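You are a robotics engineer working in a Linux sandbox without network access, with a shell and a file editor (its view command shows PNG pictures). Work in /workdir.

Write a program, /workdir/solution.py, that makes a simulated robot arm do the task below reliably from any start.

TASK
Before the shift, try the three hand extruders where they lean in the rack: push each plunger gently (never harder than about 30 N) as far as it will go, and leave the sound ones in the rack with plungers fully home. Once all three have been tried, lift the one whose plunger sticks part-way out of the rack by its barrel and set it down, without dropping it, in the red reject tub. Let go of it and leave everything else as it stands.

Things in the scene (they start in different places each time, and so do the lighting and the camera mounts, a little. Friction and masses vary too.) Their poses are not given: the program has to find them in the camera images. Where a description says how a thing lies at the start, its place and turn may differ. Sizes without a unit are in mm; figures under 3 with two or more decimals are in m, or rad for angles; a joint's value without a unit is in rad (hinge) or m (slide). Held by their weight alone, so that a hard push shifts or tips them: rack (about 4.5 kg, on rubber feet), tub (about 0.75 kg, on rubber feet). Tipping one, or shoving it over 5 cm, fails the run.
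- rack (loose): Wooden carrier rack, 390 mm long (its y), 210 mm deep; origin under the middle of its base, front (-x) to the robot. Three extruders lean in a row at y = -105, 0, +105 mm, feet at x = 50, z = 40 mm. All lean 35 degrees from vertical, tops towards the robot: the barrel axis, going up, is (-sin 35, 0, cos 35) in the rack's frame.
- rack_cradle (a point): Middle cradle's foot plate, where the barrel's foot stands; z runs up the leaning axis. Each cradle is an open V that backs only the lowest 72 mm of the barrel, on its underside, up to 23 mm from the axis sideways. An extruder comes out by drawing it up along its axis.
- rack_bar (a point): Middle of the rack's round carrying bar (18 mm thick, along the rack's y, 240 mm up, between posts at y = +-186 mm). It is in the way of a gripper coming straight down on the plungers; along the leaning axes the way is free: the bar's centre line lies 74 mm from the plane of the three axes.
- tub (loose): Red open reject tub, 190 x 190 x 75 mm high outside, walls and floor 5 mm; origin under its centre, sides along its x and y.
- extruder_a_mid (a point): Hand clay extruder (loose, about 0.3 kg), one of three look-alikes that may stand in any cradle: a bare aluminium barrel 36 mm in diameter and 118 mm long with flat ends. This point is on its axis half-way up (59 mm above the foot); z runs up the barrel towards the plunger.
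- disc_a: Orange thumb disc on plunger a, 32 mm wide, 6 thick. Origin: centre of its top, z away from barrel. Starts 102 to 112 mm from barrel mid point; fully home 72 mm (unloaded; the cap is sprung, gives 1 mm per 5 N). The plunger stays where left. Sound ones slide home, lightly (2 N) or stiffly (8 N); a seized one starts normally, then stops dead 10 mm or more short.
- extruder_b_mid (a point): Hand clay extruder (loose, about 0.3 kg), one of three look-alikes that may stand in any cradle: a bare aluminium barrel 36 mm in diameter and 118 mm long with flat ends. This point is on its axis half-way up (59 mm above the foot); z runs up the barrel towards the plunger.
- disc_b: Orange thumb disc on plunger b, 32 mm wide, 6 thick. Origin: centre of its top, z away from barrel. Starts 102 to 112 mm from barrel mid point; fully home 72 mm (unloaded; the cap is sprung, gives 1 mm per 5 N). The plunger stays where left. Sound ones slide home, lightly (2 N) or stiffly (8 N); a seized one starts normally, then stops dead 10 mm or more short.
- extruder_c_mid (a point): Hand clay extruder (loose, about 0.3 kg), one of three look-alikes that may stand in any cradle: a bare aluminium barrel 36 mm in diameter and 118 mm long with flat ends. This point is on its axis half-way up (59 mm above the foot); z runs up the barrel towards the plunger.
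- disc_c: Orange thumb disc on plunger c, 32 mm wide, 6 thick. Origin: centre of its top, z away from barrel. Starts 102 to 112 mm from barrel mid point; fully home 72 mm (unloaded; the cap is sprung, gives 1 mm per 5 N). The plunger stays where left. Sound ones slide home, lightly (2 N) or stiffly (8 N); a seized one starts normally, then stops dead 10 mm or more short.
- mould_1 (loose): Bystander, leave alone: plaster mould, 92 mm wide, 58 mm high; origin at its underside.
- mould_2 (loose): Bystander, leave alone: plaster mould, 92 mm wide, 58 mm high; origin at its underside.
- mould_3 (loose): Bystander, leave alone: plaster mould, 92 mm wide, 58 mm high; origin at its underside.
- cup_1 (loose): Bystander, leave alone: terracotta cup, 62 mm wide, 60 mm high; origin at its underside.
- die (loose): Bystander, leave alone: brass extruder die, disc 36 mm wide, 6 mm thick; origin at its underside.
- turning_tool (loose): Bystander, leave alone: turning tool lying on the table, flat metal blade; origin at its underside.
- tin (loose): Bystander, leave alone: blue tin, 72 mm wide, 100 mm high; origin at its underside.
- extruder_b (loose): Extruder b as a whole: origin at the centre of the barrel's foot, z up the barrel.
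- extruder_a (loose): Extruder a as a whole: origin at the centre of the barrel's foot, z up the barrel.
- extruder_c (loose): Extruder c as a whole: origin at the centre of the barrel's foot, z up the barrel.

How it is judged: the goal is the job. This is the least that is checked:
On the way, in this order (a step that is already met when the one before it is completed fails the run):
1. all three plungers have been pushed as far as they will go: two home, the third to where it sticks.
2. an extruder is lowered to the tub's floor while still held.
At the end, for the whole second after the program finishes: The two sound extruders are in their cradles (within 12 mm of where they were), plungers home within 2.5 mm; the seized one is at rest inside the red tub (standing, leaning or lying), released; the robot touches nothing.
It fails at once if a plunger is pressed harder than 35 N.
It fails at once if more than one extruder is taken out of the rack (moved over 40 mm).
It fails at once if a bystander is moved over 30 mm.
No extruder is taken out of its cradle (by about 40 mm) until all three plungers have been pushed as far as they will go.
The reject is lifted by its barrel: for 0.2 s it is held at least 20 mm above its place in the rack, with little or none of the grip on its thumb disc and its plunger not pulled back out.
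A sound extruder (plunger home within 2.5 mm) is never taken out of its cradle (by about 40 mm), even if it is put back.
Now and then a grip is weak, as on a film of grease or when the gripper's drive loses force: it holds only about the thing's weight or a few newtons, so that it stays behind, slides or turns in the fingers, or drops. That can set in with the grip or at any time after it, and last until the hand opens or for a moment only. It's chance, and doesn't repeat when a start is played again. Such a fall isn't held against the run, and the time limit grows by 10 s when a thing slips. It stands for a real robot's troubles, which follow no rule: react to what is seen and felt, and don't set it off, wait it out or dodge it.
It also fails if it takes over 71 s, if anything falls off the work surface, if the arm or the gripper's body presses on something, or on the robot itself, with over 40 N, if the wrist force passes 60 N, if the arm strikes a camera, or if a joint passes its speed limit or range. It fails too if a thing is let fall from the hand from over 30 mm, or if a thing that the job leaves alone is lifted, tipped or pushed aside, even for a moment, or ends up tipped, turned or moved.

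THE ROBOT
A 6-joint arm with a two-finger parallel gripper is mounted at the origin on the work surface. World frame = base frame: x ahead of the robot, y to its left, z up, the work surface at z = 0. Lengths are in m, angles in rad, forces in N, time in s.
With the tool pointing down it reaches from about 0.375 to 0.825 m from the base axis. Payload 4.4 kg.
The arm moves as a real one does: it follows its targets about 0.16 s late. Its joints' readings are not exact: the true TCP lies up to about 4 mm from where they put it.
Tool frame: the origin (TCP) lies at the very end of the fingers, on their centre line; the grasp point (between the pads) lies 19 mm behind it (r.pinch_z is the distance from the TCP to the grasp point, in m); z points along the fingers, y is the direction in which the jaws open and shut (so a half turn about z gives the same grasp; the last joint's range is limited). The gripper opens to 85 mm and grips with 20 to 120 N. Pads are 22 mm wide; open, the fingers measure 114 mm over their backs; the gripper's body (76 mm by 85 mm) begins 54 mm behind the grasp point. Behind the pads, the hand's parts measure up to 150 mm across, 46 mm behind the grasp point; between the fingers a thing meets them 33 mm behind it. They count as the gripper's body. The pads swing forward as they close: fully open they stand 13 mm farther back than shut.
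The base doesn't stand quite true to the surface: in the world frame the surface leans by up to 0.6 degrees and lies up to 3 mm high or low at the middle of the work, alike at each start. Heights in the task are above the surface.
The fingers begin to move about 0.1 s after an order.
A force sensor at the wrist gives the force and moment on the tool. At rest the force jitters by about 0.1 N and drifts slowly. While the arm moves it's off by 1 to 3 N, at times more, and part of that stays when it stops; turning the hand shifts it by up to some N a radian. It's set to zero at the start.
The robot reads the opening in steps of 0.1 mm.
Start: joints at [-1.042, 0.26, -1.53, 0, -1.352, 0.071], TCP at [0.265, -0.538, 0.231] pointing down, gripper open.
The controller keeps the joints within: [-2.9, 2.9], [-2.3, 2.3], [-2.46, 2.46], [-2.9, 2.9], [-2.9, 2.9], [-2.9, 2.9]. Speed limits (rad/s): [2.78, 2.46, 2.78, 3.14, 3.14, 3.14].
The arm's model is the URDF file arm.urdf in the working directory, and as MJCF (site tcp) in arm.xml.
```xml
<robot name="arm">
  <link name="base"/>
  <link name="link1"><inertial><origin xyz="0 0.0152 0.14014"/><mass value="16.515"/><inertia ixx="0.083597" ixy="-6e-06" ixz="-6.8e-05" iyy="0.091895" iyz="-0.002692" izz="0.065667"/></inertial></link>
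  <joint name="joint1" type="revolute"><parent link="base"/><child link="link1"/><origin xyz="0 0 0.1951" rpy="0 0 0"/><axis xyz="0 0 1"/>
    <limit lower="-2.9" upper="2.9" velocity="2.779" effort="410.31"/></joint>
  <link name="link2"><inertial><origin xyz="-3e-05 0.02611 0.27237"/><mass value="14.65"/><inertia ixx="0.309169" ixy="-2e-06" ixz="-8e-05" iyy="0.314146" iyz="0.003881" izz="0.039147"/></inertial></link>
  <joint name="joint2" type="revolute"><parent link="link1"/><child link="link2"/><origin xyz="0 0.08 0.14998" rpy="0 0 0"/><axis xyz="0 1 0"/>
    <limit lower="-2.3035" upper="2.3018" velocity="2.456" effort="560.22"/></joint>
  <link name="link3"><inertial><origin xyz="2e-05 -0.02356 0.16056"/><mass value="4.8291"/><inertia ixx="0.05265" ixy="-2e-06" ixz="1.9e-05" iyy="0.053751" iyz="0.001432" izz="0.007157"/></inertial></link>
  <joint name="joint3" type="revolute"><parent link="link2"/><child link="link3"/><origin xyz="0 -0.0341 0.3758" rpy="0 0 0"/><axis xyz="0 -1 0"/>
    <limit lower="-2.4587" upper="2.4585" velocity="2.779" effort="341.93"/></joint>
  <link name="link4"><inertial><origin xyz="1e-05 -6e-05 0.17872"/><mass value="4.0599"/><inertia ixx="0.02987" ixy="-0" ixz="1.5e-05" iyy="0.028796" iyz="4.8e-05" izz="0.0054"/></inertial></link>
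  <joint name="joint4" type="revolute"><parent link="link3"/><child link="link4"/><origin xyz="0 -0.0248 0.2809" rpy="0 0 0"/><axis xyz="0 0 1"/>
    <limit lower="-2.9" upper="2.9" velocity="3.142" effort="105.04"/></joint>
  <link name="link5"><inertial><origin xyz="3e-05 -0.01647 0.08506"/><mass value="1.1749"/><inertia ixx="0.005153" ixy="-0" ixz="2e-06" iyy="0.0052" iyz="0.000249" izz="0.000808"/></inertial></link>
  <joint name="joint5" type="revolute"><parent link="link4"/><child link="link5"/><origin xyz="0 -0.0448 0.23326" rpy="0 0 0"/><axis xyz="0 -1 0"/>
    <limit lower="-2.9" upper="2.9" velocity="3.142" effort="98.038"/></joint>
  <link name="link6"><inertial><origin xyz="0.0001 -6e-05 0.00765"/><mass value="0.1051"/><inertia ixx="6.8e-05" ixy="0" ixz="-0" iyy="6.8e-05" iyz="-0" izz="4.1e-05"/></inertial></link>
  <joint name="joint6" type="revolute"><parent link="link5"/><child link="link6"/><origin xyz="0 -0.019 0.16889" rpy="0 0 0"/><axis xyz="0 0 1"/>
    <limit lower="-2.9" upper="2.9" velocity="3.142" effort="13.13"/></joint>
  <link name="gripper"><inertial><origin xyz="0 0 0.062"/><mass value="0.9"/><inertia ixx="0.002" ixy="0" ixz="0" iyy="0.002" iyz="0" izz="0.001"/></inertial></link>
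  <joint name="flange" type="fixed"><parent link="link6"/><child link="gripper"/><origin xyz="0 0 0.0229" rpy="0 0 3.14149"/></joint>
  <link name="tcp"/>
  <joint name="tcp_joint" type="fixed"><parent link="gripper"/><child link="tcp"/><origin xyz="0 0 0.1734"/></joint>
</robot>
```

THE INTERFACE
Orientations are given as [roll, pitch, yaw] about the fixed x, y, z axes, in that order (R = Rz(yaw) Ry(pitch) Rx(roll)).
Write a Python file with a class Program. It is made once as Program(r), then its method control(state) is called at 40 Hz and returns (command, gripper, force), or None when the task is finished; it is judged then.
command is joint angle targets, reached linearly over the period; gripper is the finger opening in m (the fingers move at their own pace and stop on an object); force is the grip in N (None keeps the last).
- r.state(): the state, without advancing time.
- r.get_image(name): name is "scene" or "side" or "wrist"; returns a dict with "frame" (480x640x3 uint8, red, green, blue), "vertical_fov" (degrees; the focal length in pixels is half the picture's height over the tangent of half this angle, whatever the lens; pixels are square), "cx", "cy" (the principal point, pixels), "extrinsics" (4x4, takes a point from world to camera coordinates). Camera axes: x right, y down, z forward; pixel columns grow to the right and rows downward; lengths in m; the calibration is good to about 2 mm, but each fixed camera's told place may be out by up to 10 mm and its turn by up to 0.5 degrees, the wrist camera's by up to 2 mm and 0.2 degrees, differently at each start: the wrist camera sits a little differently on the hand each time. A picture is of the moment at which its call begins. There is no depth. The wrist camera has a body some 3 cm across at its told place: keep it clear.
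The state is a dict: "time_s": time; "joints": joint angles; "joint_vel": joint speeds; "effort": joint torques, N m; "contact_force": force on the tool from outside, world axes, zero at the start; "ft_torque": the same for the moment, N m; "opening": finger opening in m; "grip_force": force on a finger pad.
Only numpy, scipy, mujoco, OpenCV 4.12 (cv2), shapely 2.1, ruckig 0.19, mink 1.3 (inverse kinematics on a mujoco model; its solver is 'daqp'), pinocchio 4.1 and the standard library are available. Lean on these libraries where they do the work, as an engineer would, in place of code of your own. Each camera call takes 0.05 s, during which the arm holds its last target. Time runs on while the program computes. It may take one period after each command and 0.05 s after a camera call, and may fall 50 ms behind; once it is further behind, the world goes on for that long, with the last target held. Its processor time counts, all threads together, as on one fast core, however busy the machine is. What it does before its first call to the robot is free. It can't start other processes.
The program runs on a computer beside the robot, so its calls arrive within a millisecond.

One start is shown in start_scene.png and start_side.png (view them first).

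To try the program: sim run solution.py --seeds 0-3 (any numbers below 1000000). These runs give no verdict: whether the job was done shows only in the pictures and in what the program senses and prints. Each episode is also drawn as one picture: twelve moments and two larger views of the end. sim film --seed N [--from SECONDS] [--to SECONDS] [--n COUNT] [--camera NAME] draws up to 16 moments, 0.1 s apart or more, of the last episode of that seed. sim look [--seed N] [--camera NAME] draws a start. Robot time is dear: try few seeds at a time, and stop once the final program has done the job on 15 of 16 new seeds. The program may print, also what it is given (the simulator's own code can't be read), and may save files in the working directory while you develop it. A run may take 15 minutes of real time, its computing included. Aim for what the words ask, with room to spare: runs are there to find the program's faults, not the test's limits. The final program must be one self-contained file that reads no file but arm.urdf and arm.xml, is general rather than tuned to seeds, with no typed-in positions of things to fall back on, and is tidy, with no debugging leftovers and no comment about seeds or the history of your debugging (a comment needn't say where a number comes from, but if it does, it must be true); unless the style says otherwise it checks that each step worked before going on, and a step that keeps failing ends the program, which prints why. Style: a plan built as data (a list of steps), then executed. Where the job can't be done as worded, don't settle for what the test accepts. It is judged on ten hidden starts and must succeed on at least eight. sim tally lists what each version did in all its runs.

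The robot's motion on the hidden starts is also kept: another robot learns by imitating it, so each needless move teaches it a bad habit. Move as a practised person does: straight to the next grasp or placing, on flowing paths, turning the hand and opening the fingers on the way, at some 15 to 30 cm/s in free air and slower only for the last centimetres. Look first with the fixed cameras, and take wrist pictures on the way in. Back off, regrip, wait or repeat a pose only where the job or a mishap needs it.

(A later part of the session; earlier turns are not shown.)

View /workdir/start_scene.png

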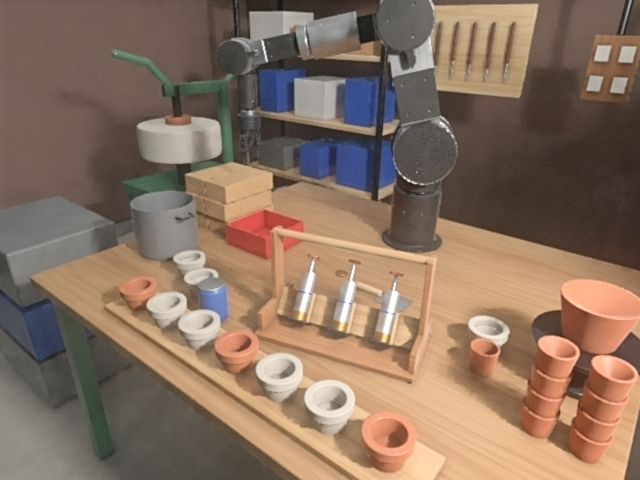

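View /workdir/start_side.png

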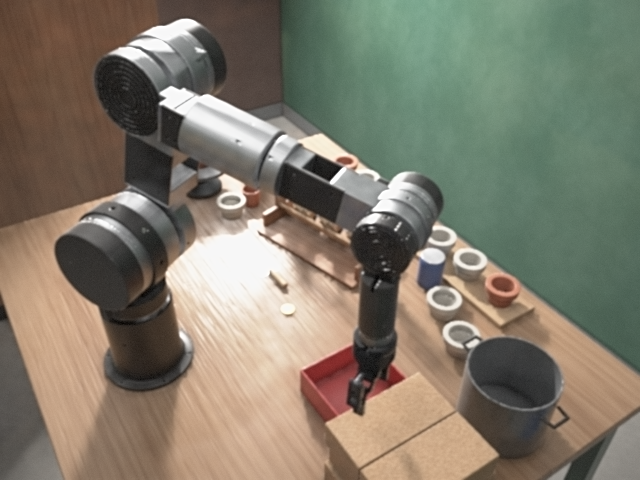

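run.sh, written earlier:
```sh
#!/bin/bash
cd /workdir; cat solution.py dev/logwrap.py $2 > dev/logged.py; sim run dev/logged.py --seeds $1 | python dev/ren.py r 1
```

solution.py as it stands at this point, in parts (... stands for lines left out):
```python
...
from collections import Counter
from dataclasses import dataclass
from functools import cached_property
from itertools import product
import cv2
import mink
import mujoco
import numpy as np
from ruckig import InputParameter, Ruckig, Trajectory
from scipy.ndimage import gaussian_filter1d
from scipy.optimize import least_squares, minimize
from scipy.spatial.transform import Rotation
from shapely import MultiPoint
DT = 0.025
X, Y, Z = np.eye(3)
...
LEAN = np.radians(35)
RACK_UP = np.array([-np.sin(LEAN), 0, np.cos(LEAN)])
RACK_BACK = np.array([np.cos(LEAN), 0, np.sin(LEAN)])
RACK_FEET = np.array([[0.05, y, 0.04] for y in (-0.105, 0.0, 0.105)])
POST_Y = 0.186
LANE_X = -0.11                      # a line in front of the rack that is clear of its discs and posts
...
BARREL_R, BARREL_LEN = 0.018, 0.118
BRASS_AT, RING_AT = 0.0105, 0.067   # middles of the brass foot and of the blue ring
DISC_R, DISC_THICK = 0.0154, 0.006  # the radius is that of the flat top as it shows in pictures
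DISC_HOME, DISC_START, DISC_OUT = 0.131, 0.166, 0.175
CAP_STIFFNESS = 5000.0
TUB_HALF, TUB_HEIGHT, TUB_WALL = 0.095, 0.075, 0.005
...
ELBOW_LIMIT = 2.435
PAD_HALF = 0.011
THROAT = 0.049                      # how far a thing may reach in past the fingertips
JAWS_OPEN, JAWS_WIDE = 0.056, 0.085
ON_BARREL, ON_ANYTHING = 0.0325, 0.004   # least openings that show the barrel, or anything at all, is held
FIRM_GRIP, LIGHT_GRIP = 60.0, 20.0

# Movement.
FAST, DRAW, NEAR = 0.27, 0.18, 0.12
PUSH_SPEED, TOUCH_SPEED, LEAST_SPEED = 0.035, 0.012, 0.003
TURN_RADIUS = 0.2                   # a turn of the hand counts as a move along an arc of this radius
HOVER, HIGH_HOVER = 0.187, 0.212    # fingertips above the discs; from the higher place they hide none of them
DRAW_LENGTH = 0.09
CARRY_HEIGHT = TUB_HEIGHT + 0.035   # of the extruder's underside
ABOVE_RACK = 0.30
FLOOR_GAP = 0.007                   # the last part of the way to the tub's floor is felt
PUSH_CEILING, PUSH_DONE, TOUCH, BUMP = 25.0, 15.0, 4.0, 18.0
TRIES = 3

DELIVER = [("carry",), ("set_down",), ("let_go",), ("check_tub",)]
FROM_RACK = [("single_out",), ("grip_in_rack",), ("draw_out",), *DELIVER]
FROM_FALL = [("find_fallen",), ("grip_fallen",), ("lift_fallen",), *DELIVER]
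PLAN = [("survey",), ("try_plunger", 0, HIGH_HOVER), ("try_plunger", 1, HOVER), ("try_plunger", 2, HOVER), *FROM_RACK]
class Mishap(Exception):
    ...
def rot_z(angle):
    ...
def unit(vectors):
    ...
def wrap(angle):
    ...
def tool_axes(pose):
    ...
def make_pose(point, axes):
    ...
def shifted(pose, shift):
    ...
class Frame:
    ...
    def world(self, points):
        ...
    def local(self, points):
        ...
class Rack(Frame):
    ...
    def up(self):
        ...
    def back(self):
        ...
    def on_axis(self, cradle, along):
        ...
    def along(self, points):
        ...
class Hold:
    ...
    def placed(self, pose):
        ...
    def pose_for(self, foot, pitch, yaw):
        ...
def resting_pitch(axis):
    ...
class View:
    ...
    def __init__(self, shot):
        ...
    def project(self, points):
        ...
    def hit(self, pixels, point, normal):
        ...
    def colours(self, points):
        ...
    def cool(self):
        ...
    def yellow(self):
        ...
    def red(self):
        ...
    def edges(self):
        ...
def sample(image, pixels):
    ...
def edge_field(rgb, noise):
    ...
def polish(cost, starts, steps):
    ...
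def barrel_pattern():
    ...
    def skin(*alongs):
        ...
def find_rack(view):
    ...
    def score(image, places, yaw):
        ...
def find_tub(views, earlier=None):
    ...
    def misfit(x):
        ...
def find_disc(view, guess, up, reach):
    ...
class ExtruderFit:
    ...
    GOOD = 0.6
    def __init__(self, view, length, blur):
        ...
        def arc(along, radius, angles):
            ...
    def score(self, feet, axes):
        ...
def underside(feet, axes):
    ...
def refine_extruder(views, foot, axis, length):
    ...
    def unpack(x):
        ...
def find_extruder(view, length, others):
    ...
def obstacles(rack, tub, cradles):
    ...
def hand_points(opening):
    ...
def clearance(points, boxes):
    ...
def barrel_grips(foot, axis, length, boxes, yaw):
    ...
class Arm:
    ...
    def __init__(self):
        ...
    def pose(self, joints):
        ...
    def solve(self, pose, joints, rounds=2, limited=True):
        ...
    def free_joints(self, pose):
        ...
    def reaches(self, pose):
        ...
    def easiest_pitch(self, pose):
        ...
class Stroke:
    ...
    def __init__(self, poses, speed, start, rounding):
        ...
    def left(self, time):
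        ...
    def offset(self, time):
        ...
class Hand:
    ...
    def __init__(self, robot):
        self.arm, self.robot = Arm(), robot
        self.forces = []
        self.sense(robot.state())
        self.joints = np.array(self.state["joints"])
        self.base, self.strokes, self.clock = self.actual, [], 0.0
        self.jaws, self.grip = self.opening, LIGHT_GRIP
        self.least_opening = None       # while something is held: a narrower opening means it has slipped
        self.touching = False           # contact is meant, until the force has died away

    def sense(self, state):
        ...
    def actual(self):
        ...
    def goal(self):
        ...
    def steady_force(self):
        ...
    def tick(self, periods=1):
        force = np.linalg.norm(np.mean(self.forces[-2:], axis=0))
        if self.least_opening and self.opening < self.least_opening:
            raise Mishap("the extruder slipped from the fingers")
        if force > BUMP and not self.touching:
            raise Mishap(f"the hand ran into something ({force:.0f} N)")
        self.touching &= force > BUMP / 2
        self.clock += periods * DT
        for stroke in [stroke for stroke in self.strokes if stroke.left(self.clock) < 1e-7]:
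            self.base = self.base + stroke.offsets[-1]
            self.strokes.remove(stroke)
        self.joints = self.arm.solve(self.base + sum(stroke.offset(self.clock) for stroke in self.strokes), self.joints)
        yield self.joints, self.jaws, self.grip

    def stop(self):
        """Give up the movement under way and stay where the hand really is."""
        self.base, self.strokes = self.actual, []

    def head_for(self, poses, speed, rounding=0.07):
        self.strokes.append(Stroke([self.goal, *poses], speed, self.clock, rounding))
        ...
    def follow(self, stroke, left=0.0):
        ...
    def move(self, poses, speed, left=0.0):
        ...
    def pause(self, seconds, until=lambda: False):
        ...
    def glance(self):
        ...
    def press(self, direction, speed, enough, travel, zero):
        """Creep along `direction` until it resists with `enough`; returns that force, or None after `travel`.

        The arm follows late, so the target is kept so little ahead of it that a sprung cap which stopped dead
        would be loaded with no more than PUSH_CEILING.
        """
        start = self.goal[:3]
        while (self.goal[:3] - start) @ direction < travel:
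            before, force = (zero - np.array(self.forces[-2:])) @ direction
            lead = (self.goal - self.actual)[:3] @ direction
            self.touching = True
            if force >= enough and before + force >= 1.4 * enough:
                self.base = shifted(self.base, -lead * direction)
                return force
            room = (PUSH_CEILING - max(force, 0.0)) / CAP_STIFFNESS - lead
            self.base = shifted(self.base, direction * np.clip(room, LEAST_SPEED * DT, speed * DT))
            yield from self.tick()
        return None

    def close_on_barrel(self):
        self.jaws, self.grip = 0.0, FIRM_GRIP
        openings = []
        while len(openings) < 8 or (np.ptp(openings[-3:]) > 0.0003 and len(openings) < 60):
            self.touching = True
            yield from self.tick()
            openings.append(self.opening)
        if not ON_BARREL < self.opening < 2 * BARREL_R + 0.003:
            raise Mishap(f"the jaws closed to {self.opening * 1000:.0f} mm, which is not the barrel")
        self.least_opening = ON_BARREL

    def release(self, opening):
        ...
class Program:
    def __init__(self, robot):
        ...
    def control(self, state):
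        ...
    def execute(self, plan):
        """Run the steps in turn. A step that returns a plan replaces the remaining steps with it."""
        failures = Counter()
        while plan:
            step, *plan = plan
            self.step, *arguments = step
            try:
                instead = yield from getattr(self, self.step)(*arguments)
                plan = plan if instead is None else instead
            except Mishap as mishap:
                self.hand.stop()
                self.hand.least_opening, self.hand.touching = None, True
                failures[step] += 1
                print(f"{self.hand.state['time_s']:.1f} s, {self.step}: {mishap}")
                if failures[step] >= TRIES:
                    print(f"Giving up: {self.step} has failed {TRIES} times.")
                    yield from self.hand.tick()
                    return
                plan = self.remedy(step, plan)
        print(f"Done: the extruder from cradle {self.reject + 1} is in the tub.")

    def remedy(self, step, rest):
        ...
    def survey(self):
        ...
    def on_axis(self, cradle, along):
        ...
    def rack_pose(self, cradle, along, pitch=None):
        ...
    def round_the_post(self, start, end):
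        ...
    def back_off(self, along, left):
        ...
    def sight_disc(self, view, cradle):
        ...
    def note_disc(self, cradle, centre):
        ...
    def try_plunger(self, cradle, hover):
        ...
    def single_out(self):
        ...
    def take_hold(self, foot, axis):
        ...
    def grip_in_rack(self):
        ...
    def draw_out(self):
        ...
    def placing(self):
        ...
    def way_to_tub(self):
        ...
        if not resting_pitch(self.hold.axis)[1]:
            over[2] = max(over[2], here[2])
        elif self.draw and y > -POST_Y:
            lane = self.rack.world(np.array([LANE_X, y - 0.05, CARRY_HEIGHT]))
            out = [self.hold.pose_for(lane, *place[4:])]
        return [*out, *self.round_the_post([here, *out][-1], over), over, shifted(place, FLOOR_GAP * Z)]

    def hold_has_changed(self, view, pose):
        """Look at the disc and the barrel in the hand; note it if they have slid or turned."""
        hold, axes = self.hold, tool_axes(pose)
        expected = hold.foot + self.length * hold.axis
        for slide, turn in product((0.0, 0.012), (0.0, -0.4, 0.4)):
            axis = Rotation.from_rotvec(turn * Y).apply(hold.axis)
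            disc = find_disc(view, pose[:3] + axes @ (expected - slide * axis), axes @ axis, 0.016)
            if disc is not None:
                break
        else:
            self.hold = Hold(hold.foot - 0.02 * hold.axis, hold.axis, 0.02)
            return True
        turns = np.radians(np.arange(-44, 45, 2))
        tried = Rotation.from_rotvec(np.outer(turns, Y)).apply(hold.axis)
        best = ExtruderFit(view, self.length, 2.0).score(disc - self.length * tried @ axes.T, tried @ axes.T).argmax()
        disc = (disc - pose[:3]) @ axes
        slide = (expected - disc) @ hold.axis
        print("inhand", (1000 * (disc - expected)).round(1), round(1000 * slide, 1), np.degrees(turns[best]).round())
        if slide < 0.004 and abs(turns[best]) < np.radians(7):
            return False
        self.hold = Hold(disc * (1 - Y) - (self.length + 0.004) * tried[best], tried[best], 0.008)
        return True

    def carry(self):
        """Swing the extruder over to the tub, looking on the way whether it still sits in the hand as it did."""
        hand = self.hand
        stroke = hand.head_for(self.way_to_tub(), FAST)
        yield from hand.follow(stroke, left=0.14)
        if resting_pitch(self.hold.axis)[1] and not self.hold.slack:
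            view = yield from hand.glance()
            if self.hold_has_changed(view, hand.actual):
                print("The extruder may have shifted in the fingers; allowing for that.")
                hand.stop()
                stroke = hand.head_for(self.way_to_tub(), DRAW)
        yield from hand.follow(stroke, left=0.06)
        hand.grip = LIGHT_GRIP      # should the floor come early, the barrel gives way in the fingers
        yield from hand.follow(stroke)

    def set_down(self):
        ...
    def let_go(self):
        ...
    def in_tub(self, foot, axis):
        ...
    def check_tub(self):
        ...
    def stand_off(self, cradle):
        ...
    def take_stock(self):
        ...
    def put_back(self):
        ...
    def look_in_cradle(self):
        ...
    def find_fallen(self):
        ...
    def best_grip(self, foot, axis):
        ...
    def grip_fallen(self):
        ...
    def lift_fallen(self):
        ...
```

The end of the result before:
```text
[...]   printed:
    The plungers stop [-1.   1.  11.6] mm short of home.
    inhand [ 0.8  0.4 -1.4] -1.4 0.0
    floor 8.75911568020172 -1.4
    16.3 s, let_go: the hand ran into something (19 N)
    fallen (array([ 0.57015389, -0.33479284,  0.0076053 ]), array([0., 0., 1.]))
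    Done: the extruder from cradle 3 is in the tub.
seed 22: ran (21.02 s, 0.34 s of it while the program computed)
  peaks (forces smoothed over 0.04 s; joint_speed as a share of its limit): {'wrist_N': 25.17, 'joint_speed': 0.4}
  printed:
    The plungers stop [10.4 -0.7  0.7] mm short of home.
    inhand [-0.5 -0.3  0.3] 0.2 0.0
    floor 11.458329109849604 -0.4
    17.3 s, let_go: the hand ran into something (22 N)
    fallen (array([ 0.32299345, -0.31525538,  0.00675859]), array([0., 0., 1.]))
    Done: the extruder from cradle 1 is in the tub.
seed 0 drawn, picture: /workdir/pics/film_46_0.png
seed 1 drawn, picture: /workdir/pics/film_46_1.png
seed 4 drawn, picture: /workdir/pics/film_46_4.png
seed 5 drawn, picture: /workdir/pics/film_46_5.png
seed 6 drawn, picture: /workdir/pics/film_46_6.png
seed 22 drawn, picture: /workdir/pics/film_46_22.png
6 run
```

```bash
cd /workdir; python - <<'E'
s=open('solution.py').read()
s=s.replace("        self.touching = False           # contact is meant, until the force has died away\n","        self.contact_until = 0.0        # until this time a force is expected, and is no knock\n")
s=s.replace("if force > BUMP and not self.touching:","if force > BUMP and self.clock > self.contact_until:")
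s=s.replace("        self.touching &= force > BUMP / 2\n","")
s=s.replace("            self.touching = True\n","            self.expect_contact()\n")
s=s.replace('''    def stop(self):''','''    def expect_contact(self):
        self.contact_until = self.clock + 0.5

    def stop(self):''')
s=s.replace("                self.hand.least_opening, self.hand.touching = None, True\n","                self.hand.expect_contact()\n                self.hand.least_opening = None\n")
s=s.replace("0.035, 0.012, 0.003","0.035, 0.01, 0.003").replace("FLOOR_GAP = 0.007 ","FLOOR_GAP = 0.006 ")
a=s.index("    def hold_has_changed");b=s.index("        yield from hand.follow(stroke, left=0.06)")
s=s[:a]+'''    def seen_hold(self, view, pose):
        """The hold as the wrist camera shows it: the disc tells how far it has slid, the barrel how far it has turned."""
        hold, axes = self.hold, tool_axes(pose)
        expected = hold.foot + self.length * hold.axis
        for slide, turn in product((0.0, 0.012), (0.0, -0.4, 0.4)):
            axis = Rotation.from_rotvec(turn * Y).apply(hold.axis)
            disc = find_disc(view, pose[:3] + axes @ (expected - slide * axis), axes @ axis, 0.016)
            if disc is not None:
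                break
        else:
            print("inhand none")
            return Hold(hold.foot - 0.02 * hold.axis, hold.axis, 0.02)
        turns = np.radians(np.arange(-44, 45, 2))
        tried = Rotation.from_rotvec(np.outer(turns, Y)).apply(hold.axis)
        best = ExtruderFit(view, self.length, 2.0).score(disc - self.length * tried @ axes.T, tried @ axes.T).argmax()
        disc = (disc - pose[:3]) @ axes
        print("inhand", (1000 * (disc - expected)).round(1), np.degrees(turns[best]).round())
        if abs(turns[best]) > np.radians(7):
            return Hold(disc * (1 - Y) - (self.length + 0.005) * tried[best], tried[best], 0.01)
        slide = max((expected - disc) @ hold.axis, 0.0)
        return Hold(hold.foot - slide * hold.axis, hold.axis, slide)

    def carry(self):
        """Swing the extruder over to the tub, looking on the way whether it still sits in the hand as it did."""
        hand = self.hand
        stroke = hand.head_for(self.way_to_tub(), FAST)
        yield from hand.follow(stroke, left=0.14)
        if resting_pitch(self.hold.axis)[1] and not self.hold.slack:
            view = yield from hand.glance()
            before, self.hold = self.hold, self.seen_hold(view, hand.actual)
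            if np.allclose(self.hold.axis, before.axis):
                hand.head_for([shifted(hand.goal, self.hold.slack * Z)], NEAR)
            else:
                print("The extruder has turned in the fingers; setting it upright.")
                hand.stop()
                stroke = hand.head_for(self.way_to_tub(), DRAW)
'''+s[b:]
open('solution.py','w').write(s)
E
sed -i 's/^LO,HI,DUR,OPEN=.*/LO,HI,DUR,OPEN=.1,2.7,.25,.042/' dev/drop.py; dev/run.sh 30-37 dev/drop.py
```

```text
seed 30: ran (35.84 s, 1.09 s of it while the program computed)
  peaks (forces smoothed over 0.04 s; joint_speed as a share of its limit): {'wrist_N': 56.76, 'joint_speed': 1.01}
  printed:
    The plungers stop [-0.3 11.4  0.3] mm short of home.
    12.4 s, grip_in_rack: the jaws closed to 0 mm, which is not the barrel
    fallen (array([0.57008019, 0.08620704, 0.04382518]), array([-0.69765412,  0.0158255 ,  0.71625992]))
    two views 1.021002526462148 [0.56769625 0.08733184 0.04809253] [-0.68631252  0.02706775  0.72680291]
    grasp [ 0.50726424  0.08971524  0.10646457  0.          0.55185628 -0.03941897] 0.056
    floor 31.030395406030653 2.8
    Done: the extruder from cradle 2 is in the tub.
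seed 31: ran (29.29 s, 1.29 s of it while the program computed)
  peaks (forces smoothed over 0.04 s; joint_speed as a share of its limit): {'wrist_N': 29.17, 'joint_speed': 0.42}
  printed:
    The plungers stop [ 0.2 12.4 -0.2] mm short of home.
    inject at +0.74
    14.7 s, carry: the extruder slipped from the fingers
    fallen (array([0.4540634 , 0.03989004, 0.01629796]), array([-0.99821465, -0.05913917, -0.00837143]))
    two views 1.0143099184520328 [0.45436373 0.04078334 0.01801397] [-0.99791707 -0.0602009  -0.02318128]
    grasp [ 3.92701125e-01  3.70634508e-02  7.57915302e-03  8.88178420e-16
     -2.31833534e-02  6.02535338e-02] 0.056
    floor 5.506878255510889 0.6
    Done: the extruder from cradle 2 is in the tub.
seed 32: ran (24.4 s, 0.3 s of it while the program computed)
  peaks (forces smoothed over 0.04 s; joint_speed as a share of its limit): {'wrist_N': 28.29, 'joint_speed': 0.42}
  printed:
    3.0 s, try_plunger: no thumb disc seen in cradle 1
    The plungers stop [16.2  1.6 -1.6] mm short of home.
    inject at +0.22
    14.7 s, carry: the extruder slipped from the fingers
    The plungers stop [12.4  0.5 -0.5] mm short of home.
    inhand [ 6.  -1.3 -0.4] 2.0
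    floor 7.622229951103376 2.8
    Done: the extruder from cradle 1 is in the tub.
seed 33: ran (29.55 s, 1.12 s of it while the program computed)
  peaks (forces smoothed over 0.04 s; joint_speed as a share of its limit): {'wrist_N': 42.76, 'joint_speed': 0.42}
  printed:
    The plungers stop [12.7 -0.7  0.7] mm short of home.
    inject at +1.31
    inhand [ 8.7 -0.1 20.7] -42.0
    The extruder has turned in the fingers; setting it upright.
    15.4 s, carry: the extruder slipped from the fingers
    fallen (array([ 0.35691408, -0.03990339,  0.01497192]), array([-0.89951874, -0.43687869,  0.00174668]))
    two views 0.9930209194999574 [ 0.3559617  -0.0384189   0.01592915] [-0.89459322 -0.44683756 -0.00625844]
    grasp [ 0.2995924  -0.06657463  0.01167102  0.          0.25554091  0.46323702] 0.056
    floor 4.041725667740058 3.3
    Done: the extruder from cradle 1 is in the tub.
seed 34: ran (29.5 s, 0.82 s of it while the program computed)
  peaks (forces smoothed over 0.04 s; joint_speed as a share of its limit): {'wrist_N': 36.41, 'joint_speed': 0.52}
  printed:
    The plungers stop [11.1 -0.4  0.4] mm short of home.
    inject at +0.41
    14.6 s, carry: the extruder slipped from the fingers
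    fallen (array([ 0.52035019, -0.07245138,  0.05320221]), array([-0.96772525,  0.09188959, -0.2346575 ]))
    two views 0.6166553907804292 [ 0.51740234 -0.07508401  0.03954532] [-0.97677071  0.1204927  -0.17720181]
    grasp [ 4.58425377e-01 -6.78087166e-02  1.97012421e-02 -1.11022302e-14
     -1.78142531e-01 -1.22738151e-01] 0.056
    floor 18.94270781906585 -1.1
    Done: the extruder from cradle 1 is in the tub.
seed 35: ran (22.99 s, 0.12 s of it while the program computed)
  peaks (forces smoothed over 0.04 s; joint_speed as a share of its limit): {'wrist_N': 22.93, 'joint_speed': 0.42}
  printed:
    The plungers stop [-0.3 11.4  0.3] mm short of home.
    inject at +0.17
    13.0 s, carry: the extruder slipped from the fingers
    The plungers stop [-0.3 12.2  0.3] mm short of home.
    inhand [ 7.4 -0.4  1.3] 0.0
    floor 6.185285454640571 -0.7
    Done: the extruder from cradle 2 is in the tub.
seed 36: ran (30.68 s, 0.93 s of it while the program computed)
  peaks (forces smoothed over 0.04 s; joint_speed as a share of its limit): {'wrist_N': 33.55, 'joint_speed': 0.45}
  printed:
    The plungers stop [ 0.  12.3 -0. ] mm short of home.
    inject at +1.82
    16.4 s, carry: the extruder slipped from the fingers
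    fallen (array([ 0.42582241, -0.11550413,  0.01500575]), array([-0.41719036, -0.90881432,  0.00295601]))
    two views 1.0310146381450647 [ 0.42565255 -0.11489429  0.01476703] [-0.42079115 -0.9071554   0.00197091]
    grasp [ 0.39955603 -0.17115401  0.00588924  0.          0.00197092  1.13647817] 0.056
    floor 4.416576336276094 -0.8
    Done: the extruder from cradle 2 is in the tub.
seed 37: ran (28.65 s, 0.78 s of it while the program computed)
  peaks (forces smoothed over 0.04 s; joint_speed as a share of its limit): {'wrist_N': 37.88, 'joint_speed': 0.43}
  printed:
    The plungers stop [11.1 -1.   1. ] mm short of home.
    inject at +0.84
    14.2 s, carry: the extruder slipped from the fingers
    fallen (array([ 0.34679083, -0.01615915,  0.02832754]), array([-0.96512511, -0.25291834, -0.06757093]))
    two views 0.9980924890142203 [ 0.34173304 -0.01556587  0.01589254] [-0.96597984 -0.25857161 -0.00486478]
    grasp [ 2.79633017e-01 -3.21886878e-02  6.88636423e-03 -3.46389584e-14
      2.56934588e-01  2.61546400e-01] 0.056
    floor 10.86348332231236 -2.5
    Done: the extruder from cradle 1 is in the tub.
seed 30 drawn, picture: /workdir/pics/film_54_30.png
seed 31 drawn, picture: /workdir/pics/film_54_31.png
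seed 32 drawn, picture: /workdir/pics/film_54_32.png
seed 33 drawn, picture: /workdir/pics/film_54_33.png
seed 34 drawn, picture: /workdir/pics/film_54_34.png
seed 35 drawn, picture: /workdir/pics/film_54_35.png
seed 36 drawn, picture: /workdir/pics/film_54_36.png
seed 37 drawn, picture: /workdir/pics/film_54_37.png
8 run
```

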